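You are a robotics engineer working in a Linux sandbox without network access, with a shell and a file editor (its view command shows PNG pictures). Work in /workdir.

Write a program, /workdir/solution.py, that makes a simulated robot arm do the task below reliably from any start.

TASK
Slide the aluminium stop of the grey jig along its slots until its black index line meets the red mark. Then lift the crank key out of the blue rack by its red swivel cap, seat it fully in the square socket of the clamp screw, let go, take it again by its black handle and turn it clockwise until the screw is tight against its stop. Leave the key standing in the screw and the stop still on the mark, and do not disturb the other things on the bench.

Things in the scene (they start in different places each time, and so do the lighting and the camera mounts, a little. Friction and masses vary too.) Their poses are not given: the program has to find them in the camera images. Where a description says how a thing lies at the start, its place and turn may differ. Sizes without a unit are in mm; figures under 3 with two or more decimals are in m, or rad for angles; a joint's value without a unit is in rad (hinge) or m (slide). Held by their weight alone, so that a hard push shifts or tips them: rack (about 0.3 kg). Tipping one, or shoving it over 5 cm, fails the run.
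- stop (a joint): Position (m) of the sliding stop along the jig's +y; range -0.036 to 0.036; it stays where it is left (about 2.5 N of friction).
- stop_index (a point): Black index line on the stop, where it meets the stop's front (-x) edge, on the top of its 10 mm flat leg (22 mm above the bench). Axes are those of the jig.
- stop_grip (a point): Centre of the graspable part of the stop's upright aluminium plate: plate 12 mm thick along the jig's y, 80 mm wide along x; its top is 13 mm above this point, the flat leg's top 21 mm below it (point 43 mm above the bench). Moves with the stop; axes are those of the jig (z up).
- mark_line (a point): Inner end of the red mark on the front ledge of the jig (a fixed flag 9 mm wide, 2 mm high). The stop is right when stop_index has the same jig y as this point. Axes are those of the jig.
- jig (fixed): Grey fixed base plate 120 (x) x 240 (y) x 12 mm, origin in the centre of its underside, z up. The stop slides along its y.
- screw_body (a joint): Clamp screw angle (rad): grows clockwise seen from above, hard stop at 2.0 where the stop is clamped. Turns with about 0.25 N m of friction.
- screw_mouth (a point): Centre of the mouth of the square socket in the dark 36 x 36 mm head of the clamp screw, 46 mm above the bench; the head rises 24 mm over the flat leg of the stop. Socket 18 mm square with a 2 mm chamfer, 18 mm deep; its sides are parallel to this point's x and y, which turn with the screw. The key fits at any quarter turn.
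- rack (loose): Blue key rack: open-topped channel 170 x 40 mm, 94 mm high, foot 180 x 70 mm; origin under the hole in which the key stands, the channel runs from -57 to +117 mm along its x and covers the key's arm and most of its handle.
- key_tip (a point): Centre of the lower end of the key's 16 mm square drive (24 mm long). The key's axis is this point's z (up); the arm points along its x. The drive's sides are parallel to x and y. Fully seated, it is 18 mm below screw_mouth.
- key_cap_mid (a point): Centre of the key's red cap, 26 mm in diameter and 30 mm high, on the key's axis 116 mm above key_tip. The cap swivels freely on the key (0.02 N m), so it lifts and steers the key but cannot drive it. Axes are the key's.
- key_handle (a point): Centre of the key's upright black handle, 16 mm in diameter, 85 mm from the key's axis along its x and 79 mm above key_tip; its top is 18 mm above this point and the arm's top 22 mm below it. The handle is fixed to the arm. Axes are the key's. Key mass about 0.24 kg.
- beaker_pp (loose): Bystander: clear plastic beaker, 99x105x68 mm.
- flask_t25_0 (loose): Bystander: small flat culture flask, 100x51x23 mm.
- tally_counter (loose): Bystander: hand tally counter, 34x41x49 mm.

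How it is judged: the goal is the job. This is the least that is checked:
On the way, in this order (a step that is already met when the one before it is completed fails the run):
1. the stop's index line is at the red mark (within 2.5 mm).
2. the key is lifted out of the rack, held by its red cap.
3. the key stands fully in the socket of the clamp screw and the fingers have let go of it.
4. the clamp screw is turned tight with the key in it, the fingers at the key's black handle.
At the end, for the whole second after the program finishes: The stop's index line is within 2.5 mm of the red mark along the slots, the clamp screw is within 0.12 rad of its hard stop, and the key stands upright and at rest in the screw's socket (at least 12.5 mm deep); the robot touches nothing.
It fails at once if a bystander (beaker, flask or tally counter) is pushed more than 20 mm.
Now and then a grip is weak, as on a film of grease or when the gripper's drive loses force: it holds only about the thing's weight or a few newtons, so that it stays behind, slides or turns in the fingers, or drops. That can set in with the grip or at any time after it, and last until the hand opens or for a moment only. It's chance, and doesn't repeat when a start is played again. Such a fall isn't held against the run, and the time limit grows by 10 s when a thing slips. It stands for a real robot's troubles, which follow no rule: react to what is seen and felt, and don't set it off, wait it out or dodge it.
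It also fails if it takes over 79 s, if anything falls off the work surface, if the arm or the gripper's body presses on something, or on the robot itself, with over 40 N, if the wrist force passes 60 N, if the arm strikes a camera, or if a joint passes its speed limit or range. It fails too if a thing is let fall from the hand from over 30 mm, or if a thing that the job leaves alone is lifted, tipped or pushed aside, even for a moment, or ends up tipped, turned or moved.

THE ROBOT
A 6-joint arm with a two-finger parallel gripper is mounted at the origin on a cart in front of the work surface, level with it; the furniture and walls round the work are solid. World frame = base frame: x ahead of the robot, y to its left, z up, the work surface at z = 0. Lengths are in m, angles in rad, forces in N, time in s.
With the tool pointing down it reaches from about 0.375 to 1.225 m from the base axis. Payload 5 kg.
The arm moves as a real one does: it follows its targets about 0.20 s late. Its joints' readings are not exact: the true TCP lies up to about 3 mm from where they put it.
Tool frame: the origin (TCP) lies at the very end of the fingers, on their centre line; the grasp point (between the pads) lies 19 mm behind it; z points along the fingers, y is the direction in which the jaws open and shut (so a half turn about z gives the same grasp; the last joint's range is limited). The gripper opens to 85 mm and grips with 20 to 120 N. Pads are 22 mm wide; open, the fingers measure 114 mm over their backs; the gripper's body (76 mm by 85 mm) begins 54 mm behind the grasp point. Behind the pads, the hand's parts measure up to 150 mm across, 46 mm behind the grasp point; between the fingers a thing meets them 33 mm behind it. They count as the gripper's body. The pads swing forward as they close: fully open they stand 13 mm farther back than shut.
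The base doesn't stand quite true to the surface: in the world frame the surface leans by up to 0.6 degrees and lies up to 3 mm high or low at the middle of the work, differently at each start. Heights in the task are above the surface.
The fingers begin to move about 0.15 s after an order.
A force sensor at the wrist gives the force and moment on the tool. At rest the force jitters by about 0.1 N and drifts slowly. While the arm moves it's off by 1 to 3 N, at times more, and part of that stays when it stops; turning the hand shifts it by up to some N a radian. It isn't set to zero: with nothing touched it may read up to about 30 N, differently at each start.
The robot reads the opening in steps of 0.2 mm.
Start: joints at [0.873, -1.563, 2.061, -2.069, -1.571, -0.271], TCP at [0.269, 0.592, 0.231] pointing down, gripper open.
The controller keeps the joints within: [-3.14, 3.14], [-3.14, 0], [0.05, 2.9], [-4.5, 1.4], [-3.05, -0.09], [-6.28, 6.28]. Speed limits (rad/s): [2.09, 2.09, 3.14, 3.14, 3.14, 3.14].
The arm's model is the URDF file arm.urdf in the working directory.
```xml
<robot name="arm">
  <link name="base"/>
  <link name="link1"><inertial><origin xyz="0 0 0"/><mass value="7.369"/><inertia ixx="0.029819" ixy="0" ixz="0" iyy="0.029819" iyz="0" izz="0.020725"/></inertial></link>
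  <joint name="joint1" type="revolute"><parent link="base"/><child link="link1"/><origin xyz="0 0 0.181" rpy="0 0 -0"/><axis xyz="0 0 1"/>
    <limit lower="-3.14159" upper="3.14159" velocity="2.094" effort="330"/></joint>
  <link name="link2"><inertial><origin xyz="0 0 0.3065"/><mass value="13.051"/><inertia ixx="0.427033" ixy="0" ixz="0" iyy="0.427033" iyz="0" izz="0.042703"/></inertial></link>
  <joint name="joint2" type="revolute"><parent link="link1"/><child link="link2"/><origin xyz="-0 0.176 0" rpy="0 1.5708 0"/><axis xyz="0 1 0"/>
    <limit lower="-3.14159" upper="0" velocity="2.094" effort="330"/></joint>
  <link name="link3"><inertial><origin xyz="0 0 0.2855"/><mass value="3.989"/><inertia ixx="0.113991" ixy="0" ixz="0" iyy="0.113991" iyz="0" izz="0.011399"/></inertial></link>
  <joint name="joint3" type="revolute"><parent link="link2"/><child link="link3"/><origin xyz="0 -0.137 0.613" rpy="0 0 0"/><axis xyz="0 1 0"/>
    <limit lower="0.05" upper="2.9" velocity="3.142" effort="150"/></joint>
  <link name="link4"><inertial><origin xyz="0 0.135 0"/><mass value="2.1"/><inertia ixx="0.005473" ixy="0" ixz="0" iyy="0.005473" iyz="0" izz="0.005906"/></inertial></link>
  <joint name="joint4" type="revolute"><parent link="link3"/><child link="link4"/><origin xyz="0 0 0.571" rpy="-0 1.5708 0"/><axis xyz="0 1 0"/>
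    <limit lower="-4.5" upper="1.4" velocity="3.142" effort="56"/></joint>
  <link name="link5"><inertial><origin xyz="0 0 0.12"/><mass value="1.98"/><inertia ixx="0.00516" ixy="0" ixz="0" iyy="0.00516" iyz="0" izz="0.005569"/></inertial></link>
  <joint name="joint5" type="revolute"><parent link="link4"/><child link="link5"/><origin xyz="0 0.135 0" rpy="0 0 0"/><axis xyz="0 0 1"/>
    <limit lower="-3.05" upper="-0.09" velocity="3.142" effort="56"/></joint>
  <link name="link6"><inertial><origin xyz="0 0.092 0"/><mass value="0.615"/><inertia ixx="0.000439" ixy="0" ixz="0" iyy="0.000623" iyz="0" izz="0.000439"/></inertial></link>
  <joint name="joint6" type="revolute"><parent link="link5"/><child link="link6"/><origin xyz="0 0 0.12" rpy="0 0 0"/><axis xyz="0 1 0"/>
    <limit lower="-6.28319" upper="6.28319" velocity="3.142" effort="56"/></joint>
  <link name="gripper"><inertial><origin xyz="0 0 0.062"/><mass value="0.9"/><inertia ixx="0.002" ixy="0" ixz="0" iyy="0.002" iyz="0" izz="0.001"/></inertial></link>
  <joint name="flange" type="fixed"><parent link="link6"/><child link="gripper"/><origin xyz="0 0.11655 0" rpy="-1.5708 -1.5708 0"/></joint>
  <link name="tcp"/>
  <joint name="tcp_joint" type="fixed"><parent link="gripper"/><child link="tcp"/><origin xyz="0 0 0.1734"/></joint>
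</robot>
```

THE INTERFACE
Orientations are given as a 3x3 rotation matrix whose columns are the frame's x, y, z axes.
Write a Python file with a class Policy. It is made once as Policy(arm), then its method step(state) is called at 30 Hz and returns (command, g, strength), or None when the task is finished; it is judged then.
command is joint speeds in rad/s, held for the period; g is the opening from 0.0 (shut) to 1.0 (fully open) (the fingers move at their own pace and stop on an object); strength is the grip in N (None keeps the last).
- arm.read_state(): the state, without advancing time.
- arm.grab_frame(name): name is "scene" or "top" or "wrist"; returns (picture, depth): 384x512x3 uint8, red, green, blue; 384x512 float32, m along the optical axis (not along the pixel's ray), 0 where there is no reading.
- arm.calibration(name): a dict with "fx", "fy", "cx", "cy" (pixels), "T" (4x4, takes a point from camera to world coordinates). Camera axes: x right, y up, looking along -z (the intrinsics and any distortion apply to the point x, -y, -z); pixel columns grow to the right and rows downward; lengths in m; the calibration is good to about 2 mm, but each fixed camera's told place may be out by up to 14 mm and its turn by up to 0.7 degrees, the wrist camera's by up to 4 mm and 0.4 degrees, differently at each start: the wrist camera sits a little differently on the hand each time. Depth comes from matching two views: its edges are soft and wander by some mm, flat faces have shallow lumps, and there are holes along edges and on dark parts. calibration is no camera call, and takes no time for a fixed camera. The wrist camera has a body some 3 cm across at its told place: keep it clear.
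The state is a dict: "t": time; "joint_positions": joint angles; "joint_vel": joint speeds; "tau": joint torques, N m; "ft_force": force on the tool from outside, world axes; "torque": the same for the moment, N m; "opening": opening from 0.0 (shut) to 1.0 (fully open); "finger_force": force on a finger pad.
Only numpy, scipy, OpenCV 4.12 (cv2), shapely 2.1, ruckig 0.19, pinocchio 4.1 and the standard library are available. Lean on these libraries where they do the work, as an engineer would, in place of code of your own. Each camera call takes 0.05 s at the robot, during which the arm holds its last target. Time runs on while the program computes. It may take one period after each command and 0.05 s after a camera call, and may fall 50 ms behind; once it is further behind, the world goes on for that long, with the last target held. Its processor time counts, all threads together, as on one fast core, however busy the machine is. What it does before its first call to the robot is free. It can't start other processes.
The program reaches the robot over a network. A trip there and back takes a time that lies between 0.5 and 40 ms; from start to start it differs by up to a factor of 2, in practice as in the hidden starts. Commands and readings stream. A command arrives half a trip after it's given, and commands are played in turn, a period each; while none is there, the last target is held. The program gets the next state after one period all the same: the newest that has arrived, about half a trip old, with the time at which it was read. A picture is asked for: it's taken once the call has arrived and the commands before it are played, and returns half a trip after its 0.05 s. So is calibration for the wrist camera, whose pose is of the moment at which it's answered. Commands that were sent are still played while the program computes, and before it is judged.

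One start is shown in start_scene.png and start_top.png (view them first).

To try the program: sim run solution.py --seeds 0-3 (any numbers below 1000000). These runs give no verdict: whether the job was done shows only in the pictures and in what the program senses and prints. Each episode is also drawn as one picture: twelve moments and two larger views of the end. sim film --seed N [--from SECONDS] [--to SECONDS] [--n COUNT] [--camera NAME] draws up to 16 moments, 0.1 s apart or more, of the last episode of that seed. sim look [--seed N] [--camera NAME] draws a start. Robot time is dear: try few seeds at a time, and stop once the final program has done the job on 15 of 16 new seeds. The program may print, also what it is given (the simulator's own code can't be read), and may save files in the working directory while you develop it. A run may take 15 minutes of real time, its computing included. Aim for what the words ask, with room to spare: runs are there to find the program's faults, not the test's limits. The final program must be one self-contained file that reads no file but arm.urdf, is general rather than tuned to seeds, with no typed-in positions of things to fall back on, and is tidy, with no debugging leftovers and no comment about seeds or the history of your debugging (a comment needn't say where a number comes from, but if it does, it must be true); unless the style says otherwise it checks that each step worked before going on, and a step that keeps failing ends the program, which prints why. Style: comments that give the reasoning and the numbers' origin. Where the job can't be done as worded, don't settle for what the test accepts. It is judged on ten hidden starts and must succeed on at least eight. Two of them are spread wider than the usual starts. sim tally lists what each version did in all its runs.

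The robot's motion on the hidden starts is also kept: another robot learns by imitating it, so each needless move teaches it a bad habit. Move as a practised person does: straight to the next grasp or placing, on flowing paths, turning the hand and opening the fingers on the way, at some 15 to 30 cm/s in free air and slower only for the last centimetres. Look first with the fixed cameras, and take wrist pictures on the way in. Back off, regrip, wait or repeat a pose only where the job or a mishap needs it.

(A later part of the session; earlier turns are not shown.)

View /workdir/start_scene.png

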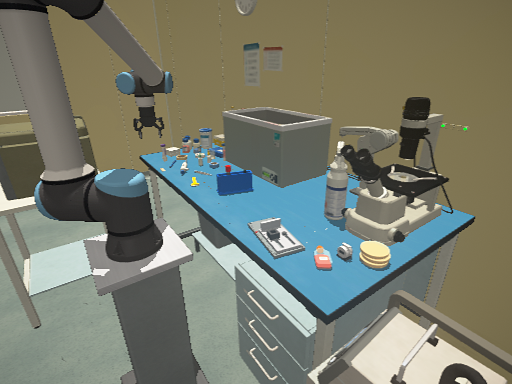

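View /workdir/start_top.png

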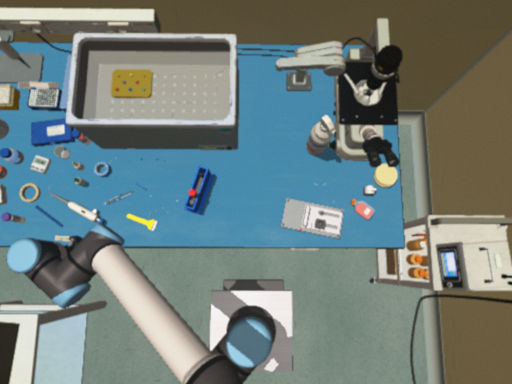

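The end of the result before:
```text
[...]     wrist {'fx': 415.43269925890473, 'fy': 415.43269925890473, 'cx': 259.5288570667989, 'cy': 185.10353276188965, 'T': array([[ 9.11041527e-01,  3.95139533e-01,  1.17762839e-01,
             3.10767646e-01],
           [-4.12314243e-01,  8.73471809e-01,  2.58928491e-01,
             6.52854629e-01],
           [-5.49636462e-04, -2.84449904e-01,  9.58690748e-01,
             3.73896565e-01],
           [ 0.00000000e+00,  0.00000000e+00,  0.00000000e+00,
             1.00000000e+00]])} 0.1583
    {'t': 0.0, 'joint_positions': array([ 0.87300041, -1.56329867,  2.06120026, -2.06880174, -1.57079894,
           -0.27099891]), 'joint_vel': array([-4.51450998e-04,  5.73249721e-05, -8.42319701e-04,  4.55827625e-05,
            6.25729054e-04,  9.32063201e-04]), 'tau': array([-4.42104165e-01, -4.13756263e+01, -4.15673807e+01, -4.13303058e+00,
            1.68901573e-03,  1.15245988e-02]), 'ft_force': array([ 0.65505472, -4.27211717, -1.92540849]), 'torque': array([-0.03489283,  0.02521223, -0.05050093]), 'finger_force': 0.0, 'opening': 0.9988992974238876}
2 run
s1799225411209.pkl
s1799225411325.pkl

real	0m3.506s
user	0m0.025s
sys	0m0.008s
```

```bash
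cd /workdir; cat > common.py <<'E'
import numpy as np, pickle, glob, cv2, pinocchio as pin
np.set_printoptions(precision=4,suppress=True,linewidth=150)
m=pin.buildModelFromUrdf('arm.urdf'); dd=m.createData(); fid=m.getFrameId('tcp')
def fk(q):
    pin.framesForwardKinematics(m,dd,np.array(q)); return dd.oMf[fid].homogeneous.copy()
def cloud(d,c):
    v,u=np.mgrid[:384,:512]
    p=np.stack([(u-c['cx'])/c['fx']*d,-(v-c['cy'])/c['fy']*d,-d],-1)
    return p@c['T'][:3,:3].T+c['T'][:3,3]
E
python3 -c "
from common import *
R=[]
for f in sorted(glob.glob('d/s*.pkl')):
    o=pickle.load(open(f,'rb'))
    T=fk(o['st']['joint_positions']); print(T); print(np.linalg.inv(T)@o['wrist'][1]['T'])
    (im,d),c=o['top']; P=cloud(d,c)
    h=cv2.applyColorMap(np.clip((P[...,2]+.02)/.17*255,0,255).astype(np.uint8),cv2.COLORMAP_TURBO); h[d==0]=0
    R.append(np.vstack([cv2.resize(x[120:260,160:420],None,fx=3.5,fy=3.5,interpolation=cv2.INTER_NEAREST) for x in (im[...,::-1],h)]))
    for v,u in [(200,215),(190,273),(148,200),(110,200),(120,200),(130,330),(245,250),(150,390),(60,390),(175,392)]: print(u,v,P[v,u])
cv2.imwrite('m.png',np.hstack(R))
"
```

View /workdir/m.png

```text
[[ 0.414   0.9103  0.0001  0.2691]
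 [ 0.9103 -0.414   0.0001  0.5917]
 [ 0.0001  0.     -1.      0.2313]
 [ 0.      0.      0.      1.    ]]
[[ 0.0018  0.9587  0.2845  0.0729]
 [ 1.     -0.0019  0.      0.0126]
 [ 0.0006  0.2845 -0.9587 -0.1425]
 [ 0.      0.      0.      1.    ]]
215 200 [ 0.4723  0.1712 -0.0034]
273 190 [ 0.5043 -0.0649  0.0269]
200 148 [0.6898 0.2325 0.002 ]
200 110 [0.7706 0.198  0.2301]
200 120 [0.7136 0.189  0.2872]
330 130 [ 0.2562 -0.0191  1.6369]
250 245 [ 0.3052  0.0584 -0.8796]
390 150 [ 0.5836 -0.4453  0.3307]
390 60 [ 0.8619 -0.4405  0.4069]
392 175 [ 0.5636 -0.5585 -0.0127]
[[ 0.414   0.9103  0.0001  0.2691]
 [ 0.9103 -0.414   0.0001  0.5917]
 [ 0.0001  0.     -1.      0.2313]
 [ 0.      0.      0.      1.    ]]
[[ 0.0018  0.9587  0.2845  0.0729]
 [ 1.     -0.0019  0.      0.0126]
 [ 0.0006  0.2845 -0.9587 -0.1425]
 [ 0.      0.      0.      1.    ]]
215 200 [0.5093 0.1725 0.0316]
273 190 [ 0.5288 -0.0587  0.1437]
200 148 [0.7265 0.2381 0.0322]
200 110 [0.8059 0.2067 0.2497]
200 120 [0.7379 0.1926 0.3307]
330 130 [ 0.7274 -0.2625  0.251 ]
250 245 [ 0.3322  0.0333 -0.0377]
390 150 [ 0.6398 -0.4593  0.2943]
390 60 [ 0.8791 -0.4187  0.4737]
392 175 [ 0.6062 -0.5411  0.0468]
```

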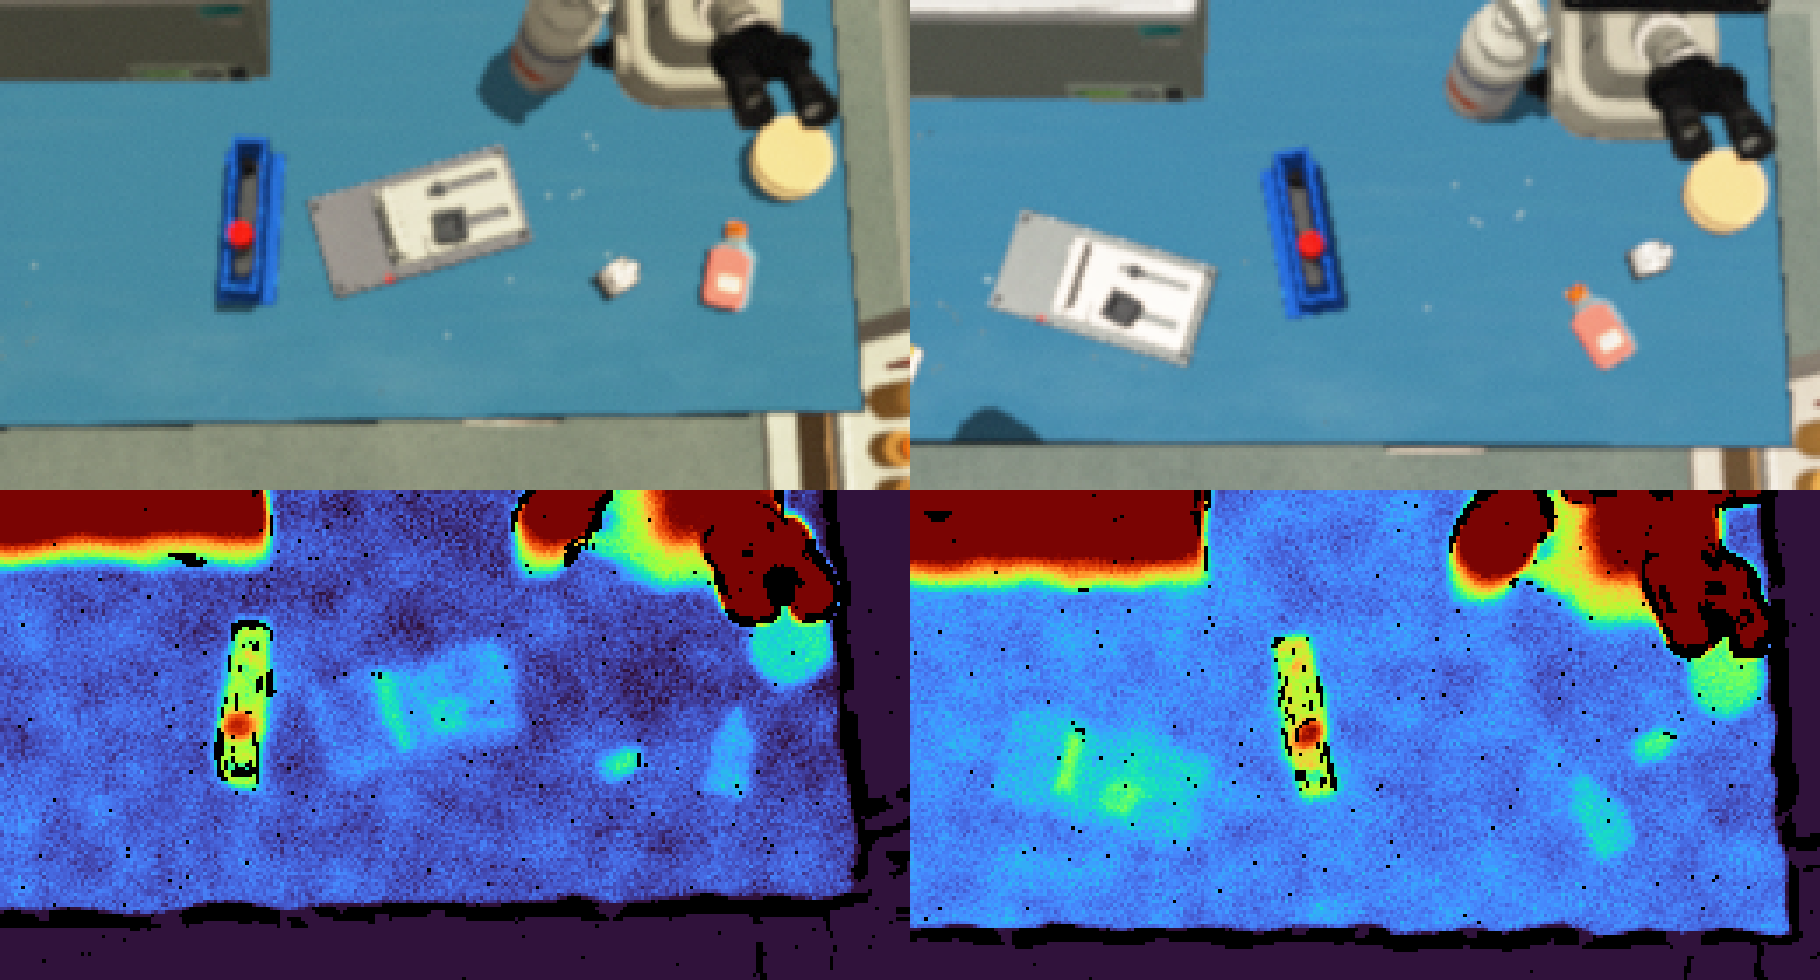

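```bash
cd /workdir; cat > probe.py <<'E'
import numpy as np, pickle, cv2, pinocchio as pin, time
m=pin.buildModelFromUrdf('arm.urdf'); dd=m.createData(); fid=m.getFrameId('tcp')
def fk(q):
    pin.framesForwardKinematics(m,dd,np.array(q)); return dd.oMf[fid].homogeneous.copy()
def ik(p,R,q):
    q=q.copy()
    for _ in range(4):
        T=fk(q); J=pin.computeFrameJacobian(m,dd,q,fid,pin.LOCAL_WORLD_ALIGNED)
        q+=np.linalg.solve(J,np.r_[p-T[:3,3],pin.log3(R@T[:3,:3].T)])
    return q
def down(a): return np.array([[np.cos(a),np.sin(a),0],[np.sin(a),-np.cos(a),0],[0,0,-1.]])
class Policy:
    def __init__(s,arm): s.arm=arm; s.g=None; s.log=[]; s.pics=[]; s.op=1.
    def step(s,st):
        s.st=st
        if s.g is None: s.q=st['joint_positions'].copy(); s.g=s.run()
        try: v=next(s.g)
        except StopIteration:
            pickle.dump((s.log,s.pics),open('d/p0.pkl','wb')); return None
        s.log.append((st,s.q.copy()))
        return v,s.op,40
    def go(s,x,T,snap=()):
        n=int(T*30); x=np.array(x); x0=s.x
        for i in range(1,n+1):
            u=i/n; y=x0+(x-x0)*(10*u**3-15*u**4+6*u**5)
            q=ik(y[:3],down(y[3]),s.q); v=(q-s.q)*30; s.q=q
            yield v
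            if i in snap: s.snap()
        s.x=x
    def snap(s):
        t0=s.arm.read_state()['t']; f=s.arm.grab_frame('wrist'); st=s.arm.read_state(); c=s.arm.calibration('wrist')
        print(len(s.pics),s.st['t'],t0,st['t'],s.arm.read_state()['t'])
        s.pics.append((f,c,st,t0))
    def run(s):
        T=fk(s.q); s.x=np.r_[T[:3,3],np.arctan2(T[1,0],T[0,0])]
        for x,T in [([.49,.15,.2,np.pi-.25],2.6),([.49,.15,.13,np.pi-.25],.7),([.49,.15,.08,np.pi-.25],.7),([.49,.15,.22,np.pi-.25],.8),([.49,-.07,.24,np.pi+.2],1.5),([.49,-.07,.18,np.pi+.2],.7)]:
            yield from s.go(x,T,snap=(30,) if T==1.5 else ())
            yield from s.go(x,.6)
            s.snap()
        for o in (.6,.3,0):
            s.op=o
            yield from s.go(x,.8)
            s.snap()
E
sim run probe.py --seeds 0; python3 -c "
from common import *
log,pics=pickle.load(open('d/p0.pkl','rb'))
I=[p[0][0][...,::-1] for p in pics[:9]]
cv2.imwrite('m.png',np.vstack([np.hstack(I[k:k+3]) for k in (0,3,6)]))
for st,q in log[30:130:4]+log[-75::2]: print(round(st['t'],3),q-st['joint_positions'],st['ft_force'],st['opening'])
"
```

View /workdir/m.png

```text
seed 0: ran (14.87 s)
  peaks (forces smoothed over 0.04 s; joint_speed as a share of its limit): {'wrist_N': 1.38, 'joint_speed': 0.61}
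  printed:
    0 3.2 3.2 3.25 3.2583
    1 4.5583 4.5583 4.6083 4.6167
    2 5.9167 5.9167 5.9667 5.975
    3 7.375 7.375 7.425 7.4333
    4 8.4333 8.4333 8.4833 8.4917
    5 9.5917 9.5917 9.6417 9.65
    6 10.95 10.95 11.0 11.0083
    7 11.8083 11.8083 11.8583 11.8667
    8 12.6667 12.6667 12.7167 12.7167
    9 13.5167 13.5167 13.575 13.575
seed 0 drawn, picture: /workdir/pics/film_3_0.png
1 run
1.0 [-0.1113 -0.0538  0.0554 -0.0015 -0.     -0.3357] [ 1.4716  5.2717 -8.0374] 0.9988992974238876
1.133 [-0.131  -0.0548  0.0551 -0.0003 -0.     -0.3829] [ 1.5474  5.5392 -7.6395] 0.9988992974238876
1.267 [-0.1463 -0.0506  0.0505  0.0002 -0.     -0.4159] [ 0.3491  4.9052 -7.5483] 0.9988992974238876
1.4 [-0.1549 -0.0418  0.0424 -0.0005 -0.     -0.4311] [ 0.6015  5.7335 -7.9346] 0.9988992974238876
1.533 [-0.155  -0.0298  0.0322 -0.0023 -0.     -0.4265] [-0.2901  4.7542 -7.9392] 0.9988992974238876
1.667 [-0.1464 -0.0166  0.0215 -0.0048  0.     -0.402 ] [ 0.854   2.9015 -7.3089] 0.9988992974238876
1.8 [-0.1302 -0.0049  0.012  -0.0069  0.     -0.3597] [-0.664   3.7522 -7.8036] 0.9988992974238876
1.933 [-0.1086  0.0034  0.0047 -0.008   0.     -0.3039] [ 0.9601  2.9127 -7.1441] 0.9988992974238876
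2.067 [-0.0843  0.0077  0.0001 -0.0077  0.     -0.2395] [ 0.1607  1.997  -7.8148] 0.9988992974238876
2.2 [-0.0598  0.0083 -0.0019 -0.0063  0.     -0.1724] [-0.9493  1.9723 -7.3846] 0.9988992974238876
2.333 [-0.0373  0.0064 -0.0021 -0.0043  0.     -0.1089] [ 0.122   2.9503 -7.4458] 0.9988992974238876
2.467 [-0.0189  0.0036 -0.0013 -0.0023  0.     -0.0558] [-0.1362  2.2905 -7.4578] 0.9988992974238876
2.6 [-0.007   0.0013 -0.0005 -0.0009  0.     -0.0211] [-0.3357  1.9488 -7.5533] 0.9988992974238876
2.733 [-0.0022  0.0004 -0.0001 -0.0003  0.     -0.0067] [-0.2376  2.4806 -7.8502] 0.9988992974238876
2.867 [-0.0006  0.0001 -0.     -0.0001  0.     -0.002 ] [-0.4666  2.2898 -7.4201] 0.9988992974238876
3.0 [-0.0002  0.     -0.     -0.      0.     -0.0006] [-0.3537  2.25   -7.4968] 0.9988992974238876
3.133 [-0.0001  0.      0.     -0.     -0.     -0.0002] [-0.354   2.5299 -7.6337] 0.9988992974238876
3.325 [-0.      0.0018  0.002  -0.0038 -0.     -0.    ] [-0.2537  2.4283 -7.5144] 0.9988992974238876
3.458 [-0.      0.0161  0.0162 -0.0321  0.     -0.    ] [-0.4276  2.5447 -6.7553] 0.9988992974238876
3.592 [-0.      0.0374  0.0341 -0.0709  0.     -0.    ] [-0.521   2.6092 -6.4947] 0.9988992974238876
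3.725 [-0.      0.0474  0.0382 -0.085  -0.     -0.    ] [-0.9444  2.2652 -6.8958] 0.9988992974238876
3.858 [-0.      0.0344  0.0253 -0.0597 -0.     -0.    ] [-0.0816  2.3782 -7.9561] 0.9988992974238876
3.992 [ 0.      0.0137  0.0098 -0.0241  0.     -0.    ] [-0.4518  2.85   -7.8916] 0.9988992974238876
4.125 [ 0.      0.0043  0.003  -0.0077  0.     -0.    ] [-0.2709  1.9751 -7.7907] 0.9988992974238876
4.258 [ 0.      0.0012  0.0009 -0.0023 -0.     -0.    ] [-0.0896  2.201  -7.3887] 0.9988992974238876
10.85 [-0.      0.0001  0.0001 -0.0003  0.     -0.    ] [-0.1574  1.3815 -7.3208] 0.9988992974238876
10.917 [-0.      0.0001  0.0001 -0.0002 -0.     -0.    ] [-0.0525  1.4025 -7.2395] 0.9988992974238876
11.042 [-0.  0.  0. -0. -0. -0.] [-0.1224  1.4206 -7.2657] 0.9988992974238876
11.108 [-0.  0.  0. -0. -0. -0.] [-0.1985  1.4316 -7.264 ] 0.9988992974238876
11.175 [-0.  0.  0. -0.  0. -0.] [-0.1922  1.3259 -7.4818] 0.9830796252927401
11.242 [-0.  0.  0. -0.  0. -0.] [-0.0799  1.4131 -7.4188] 0.8836416861826698
11.308 [ 0.  0.  0. -0. -0. -0.] [-0.1678  1.4056 -7.3789] 0.7751639344262294
11.375 [ 0. -0.  0. -0.  0. -0.] [-0.1428  1.2843 -7.3561] 0.6621662763466042
11.442 [-0.  0.  0. -0.  0. -0.] [-0.125   1.3596 -7.3347] 0.6011475409836066
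11.508 [-0.  0.  0. -0.  0. -0.] [-0.1001  1.4078 -7.3549] 0.598887587822014
11.575 [-0. -0.  0.  0.  0. -0.] [-0.1703  1.3797 -7.2243] 0.598887587822014
11.642 [-0. -0.  0.  0.  0. -0.] [-0.2467  1.3437 -7.2275] 0.598887587822014
11.708 [-0.  0.  0.  0. -0. -0.] [-0.17    1.4208 -7.2092] 0.598887587822014
11.775 [-0. -0.  0.  0.  0. -0.] [-0.047   1.4314 -7.2338] 0.598887587822014
11.9 [-0. -0.  0.  0. -0. -0.] [-0.076   1.3914 -7.3459] 0.598887587822014
11.967 [-0.  0.  0.  0.  0. -0.] [-0.1676  1.4836 -7.2768] 0.598887587822014
12.033 [-0.  0.  0.  0.  0. -0.] [-0.0636  1.3255 -7.3918] 0.5830679156908665
12.1 [-0. -0.  0.  0.  0. -0.] [-0.1296  1.3418 -7.4438] 0.47459016393442627
12.167 [-0. -0.  0. -0. -0. -0.] [-0.1364  1.4013 -7.3679] 0.3570725995316159
12.233 [-0.  0. -0. -0.  0. -0.] [-0.1005  1.48   -7.3013] 0.3005737704918033
12.3 [ 0. -0.  0. -0.  0. -0.] [-0.1726  1.4763 -7.3256] 0.3005737704918033
12.367 [-0. -0.  0.  0.  0. -0.] [-0.0304  1.4232 -7.2823] 0.3005737704918033
12.433 [-0. -0.  0. -0.  0. -0.] [-0.1839  1.4967 -7.2713] 0.3005737704918033
12.5 [-0. -0.  0. -0. -0. -0.] [-0.0438  1.3986 -7.2117] 0.3005737704918033
12.567 [-0.  0.  0.  0.  0. -0.] [-0.1078  1.4639 -7.3415] 0.3005737704918033
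12.633 [-0. -0.  0.  0. -0. -0.] [-0.1542  1.4734 -7.1745] 0.3005737704918033
12.75 [-0. -0.  0.  0. -0. -0.] [-0.1882  1.4015 -7.2197] 0.3005737704918033
12.817 [-0.  0.  0. -0.  0. -0.] [-0.1227  1.4161 -7.3782] 0.3005737704918033
12.883 [-0.  0.  0. -0.  0. -0.] [-0.1018  1.4625 -7.2691] 0.28249414519906324
12.95 [-0. -0.  0. -0.  0. -0.] [-0.1832  1.438  -7.4031] 0.17401639344262296
13.017 [-0. -0.  0. -0.  0. -0.] [-0.0252  1.4799 -7.2993] 0.05649882903981265
13.083 [-0.  0.  0.  0.  0. -0.] [-0.1087  1.4302 -7.2481] 0.0
13.15 [-0. -0.  0. -0. -0. -0.] [-0.0401  1.3981 -7.2838] 0.0
13.217 [-0.  0.  0. -0. -0. -0.] [-0.1312  1.4327 -7.2503] 0.0
13.283 [-0. -0.  0.  0.  0. -0.] [-0.1487  1.3677 -7.2066] 0.0
13.35 [-0. -0.  0. -0. -0. -0.] [-0.0996  1.4297 -7.2263] 0.0
13.417 [-0.  0.  0. -0.  0. -0.] [-0.1426  1.4367 -7.3056] 0.0
13.483 [ 0.  0.  0. -0.  0. -0.] [-0.1603  1.5044 -7.318 ] 0.0
```

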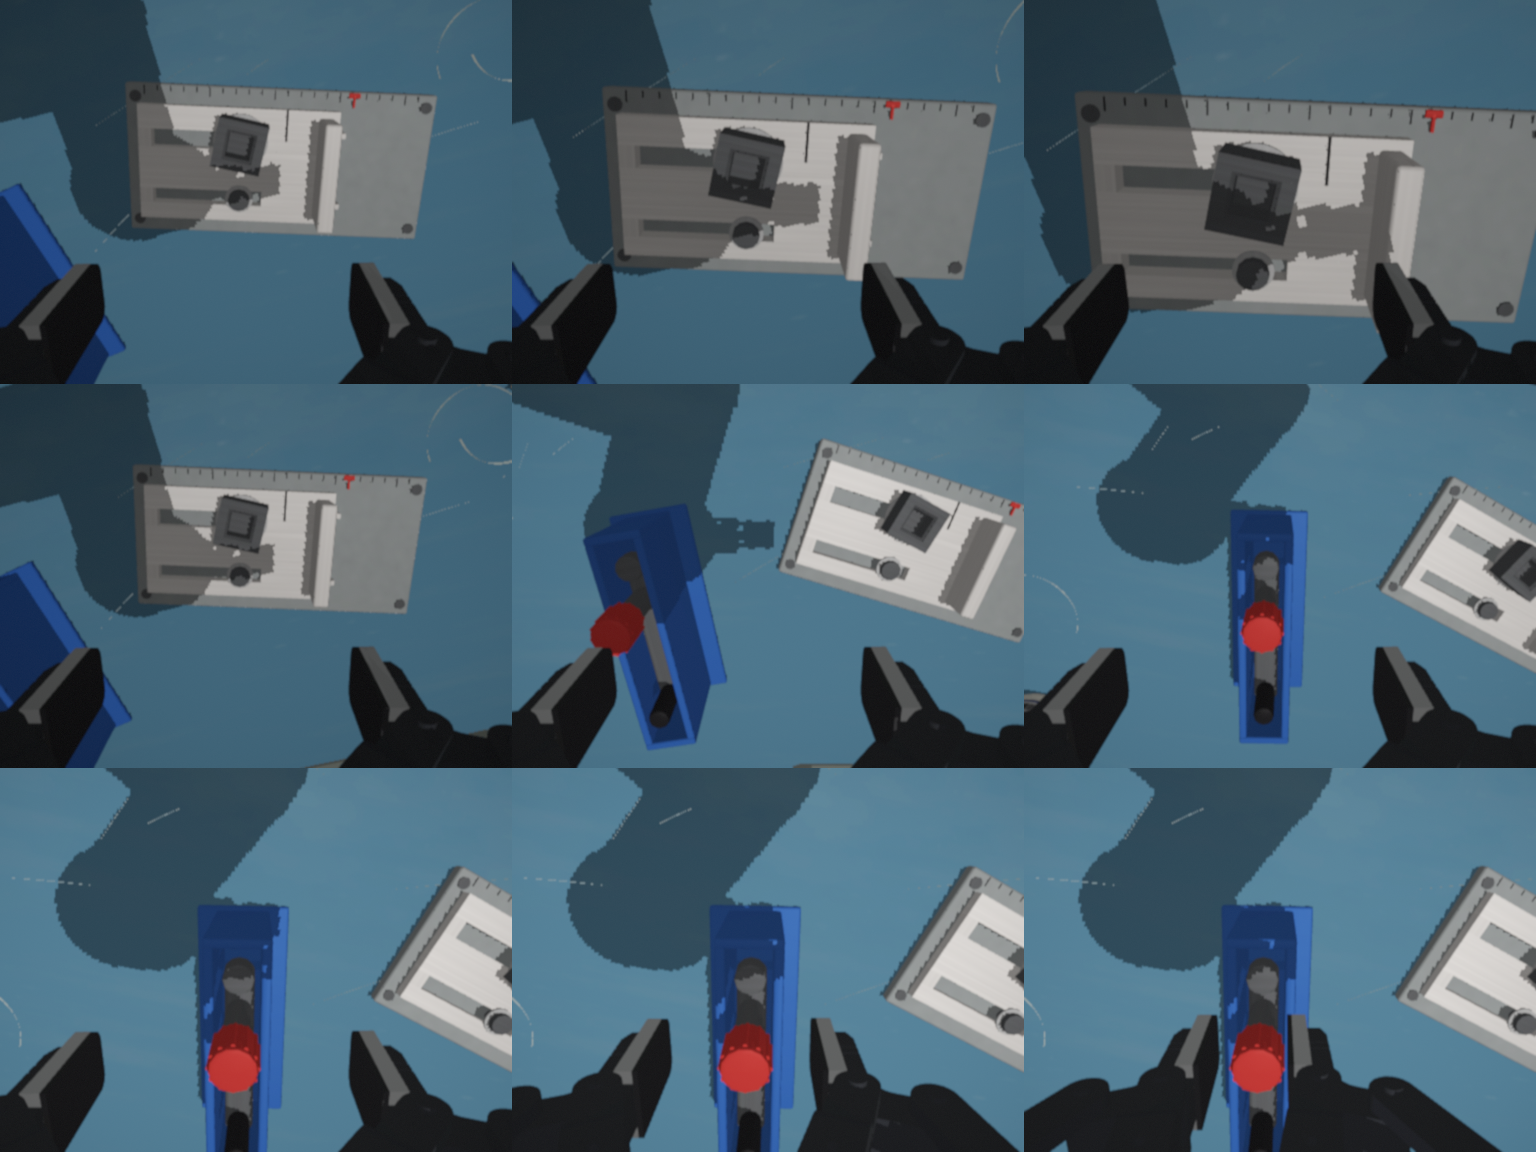

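```bash
cd /workdir; cat >> common.py <<'E'
def ortho(im,c,cen,z,yaw=0,size=(.16,.28),res=.0003):
    a=np.arange(-size[0]/2,size[0]/2,res); b=np.arange(-size[1]/2,size[1]/2,res)
    A,B=np.meshgrid(a,b,indexing='ij')
    P=np.stack([cen[0]+A*np.cos(yaw)-B*np.sin(yaw),cen[1]+A*np.sin(yaw)+B*np.cos(yaw),A*0+z],-1)
    p=(P-c['T'][:3,3])@c['T'][:3,:3]
    return cv2.remap(im,(c['cx']+c['fx']*p[...,0]/-p[...,2]).astype('f4'),(c['cy']-c['fy']*p[...,1]/-p[...,2]).astype('f4'),cv2.INTER_CUBIC)
def hm(P,d,lo,hi):
    h=cv2.applyColorMap(np.clip((P[...,2]-lo)/(hi-lo)*255,0,255).astype(np.uint8),cv2.COLORMAP_TURBO); h[d==0]=0; return h
E
python3 -c "
from common import *
log,pics=pickle.load(open('d/p0.pkl','rb'))
R=[]
for k,hi in ((1,.06),(5,.16)):
    (im,d),c,st,_=pics[k]; P=cloud(d,c)
    g=(255*(im[...,::-1]/255)**.7).astype('u1')
    R.append(np.hstack([cv2.resize(x,None,fx=2,fy=2,interpolation=cv2.INTER_CUBIC) for x in (g,hm(P,d,-.005,hi))]))
cv2.imwrite('m.png',np.vstack(R))
for k in (0,1,2,3,5,6):
    (im,d),c,st,_=pics[k]; P=cloud(d,c); mk=(d>0)&(abs(P[...,2])<.007)
    A=np.c_[P[mk][:,:2]-[.5,.1],np.ones(mk.sum())]; w=np.linalg.lstsq(A,P[mk][:,2],rcond=None)[0]; print(w,np.std(A@w-P[mk][:,2]))
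    r=(im[...,0]>1.8*im[...,1].astype(int))&(d>0); print(np.percentile(P[r][:,2],[10,50,90]))
"
```

View /workdir/m.png

```text
[ 0.0015 -0.0021  0.0058] 0.0006780813179216942
[0.0154 0.0185 0.0196]
[ 0.0018 -0.0023  0.0056] 0.0006640800915816766
[0.0158 0.0188 0.0197]
[ 0.0019 -0.0024  0.0054] 0.000661224136204452
[0.0176 0.0185 0.0195]
[ 0.0014 -0.0019  0.0058] 0.0006823232880865363
[0.0172 0.0184 0.0199]
[ 0.0034 -0.0023  0.0044] 0.0007923809160010931
[0.1179 0.1404 0.1425]
[ 0.0036 -0.0024  0.0042] 0.0007499613720054177
[0.1188 0.14   0.1421]
```

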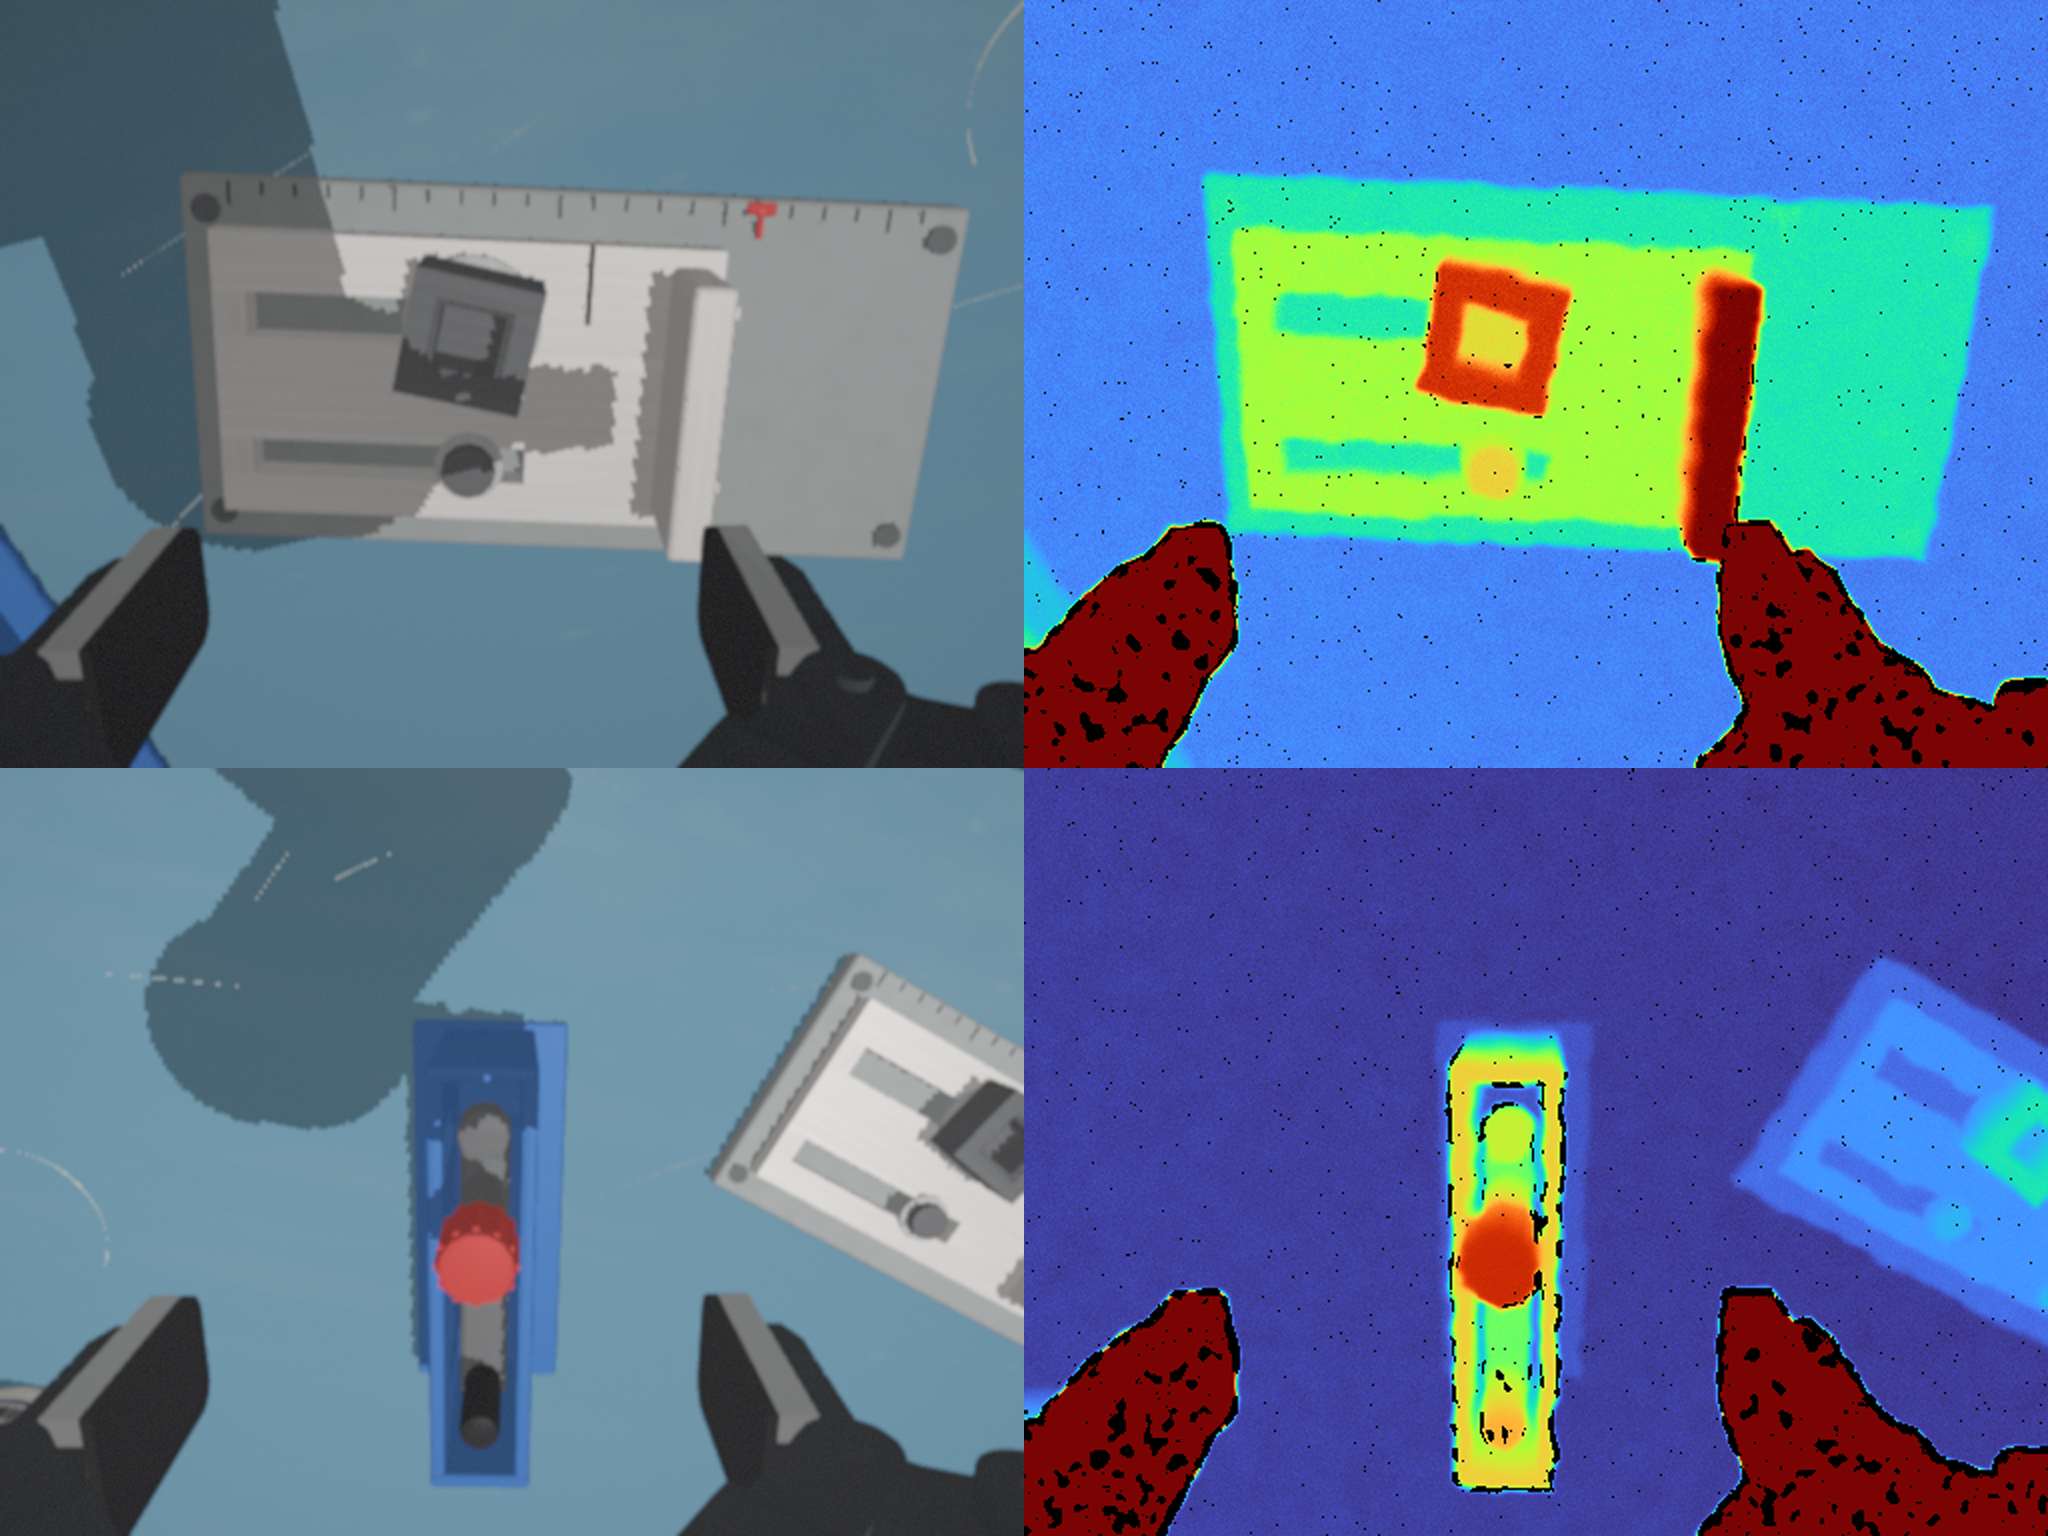

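```bash
cd /workdir; python3 -c "
from common import *
log,pics=pickle.load(open('d/p0.pkl','rb'))
ts=np.array([s['t'] for s,_ in log]); Q=np.array([s['joint_positions'] for s,_ in log])
X=np.linalg.inv(fk(pics[0][2]['joint_positions']))@pics[0][1]['T']; print(X)
def head(d,c):
    P=cloud(d,c); mk=(d>0)&(abs(P[...,2]-.051)<.004)&(np.hypot(P[...,0]-.475,P[...,1]-.13)<.04)
    n,l,s,_=cv2.connectedComponentsWithStats(mk.astype('u1')); mk=l==1+s[1:,4].argmax()
    return cv2.minAreaRect((P[mk][:,:2]*1000).astype('f4')),P[mk][:,2].mean()
for k in range(5): print(k,head(pics[k][0][1],pics[k][1]))
(im,d),c,st,t0=pics[4]
for dt in (-.033,0,.025,.05):
    q=[np.interp(t0+dt,ts,Q[:,j]) for j in range(6)]; c2=dict(c,T=fk(q)@X); print(dt,head(d,c2))
o=[ortho(pics[k][0][0],pics[k][1],(.49,.15),z+.0055,-.25) for k,z in ((1,.012),(1,.022),(1,.046),(2,.046))]
o=np.vstack([np.hstack(o[:2]),np.hstack(o[2:])])
cv2.imwrite('m.png',(255*(o[...,::-1]/255)**.7).astype('u1'))
# lag model
for j in (5,):
  qt=np.array([q[j] for _,q in log[:95]]); print(np.c_[ts[:12],qt[:12],Q[:12,j]])
"
```

View /workdir/m.png

```text
[[ 0.0018  0.9587  0.2846  0.0729]
 [ 1.     -0.0019  0.      0.0126]
 [ 0.0006  0.2846 -0.9587 -0.1425]
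 [ 0.      0.      0.      1.    ]]
0 (((475.78228759765625, 151.32765197753906), (36.08525085449219, 37.11882019042969), 61.08399963378906), np.float64(0.05146582473399572))
1 (((474.9725341796875, 151.78575134277344), (36.281166076660156, 38.86551284790039), 64.32915496826172), np.float64(0.05136093734684356))
2 (((475.606689453125, 152.24697875976562), (36.627235412597656, 38.59436798095703), 61.055843353271484), np.float64(0.05123103097313067))
3 (((475.6095886230469, 151.406982421875), (35.68391418457031, 37.272186279296875), 60.885623931884766), np.float64(0.05153952528059546))
4 (((472.52972412109375, 138.46533203125), (39.70977783203125, 35.822444915771484), 64.29383087158203), np.float64(0.051550067556746064))
-0.033 (((475.5621643066406, 156.45181274414062), (31.080249786376953, 34.815223693847656), 65.40884399414062), np.float64(0.050056627471671354))
0 (((475.4512939453125, 151.37522888183594), (38.995357513427734, 35.63983917236328), 64.77558898925781), np.float64(0.0506711650739512))
0.025 (((474.43670654296875, 145.2526092529297), (39.59590148925781, 35.77371597290039), 62.985198974609375), np.float64(0.05105338456856823))
0.05 (((472.9228820800781, 139.09970092773438), (39.67225646972656, 35.773712158203125), 63.67928695678711), np.float64(0.05151120959912042))
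[[ 0.     -0.2711 -0.271 ]
 [ 0.0333 -0.2714 -0.271 ]
 [ 0.0667 -0.2723 -0.271 ]
 [ 0.1    -0.2741 -0.271 ]
 [ 0.1333 -0.2769 -0.2711]
 [ 0.1667 -0.281  -0.2714]
 [ 0.2    -0.2866 -0.2719]
 [ 0.2333 -0.2938 -0.2729]
 [ 0.2667 -0.3028 -0.2745]
 [ 0.3    -0.3137 -0.2768]
 [ 0.3333 -0.3266 -0.2802]
 [ 0.3667 -0.3417 -0.2846]]
```

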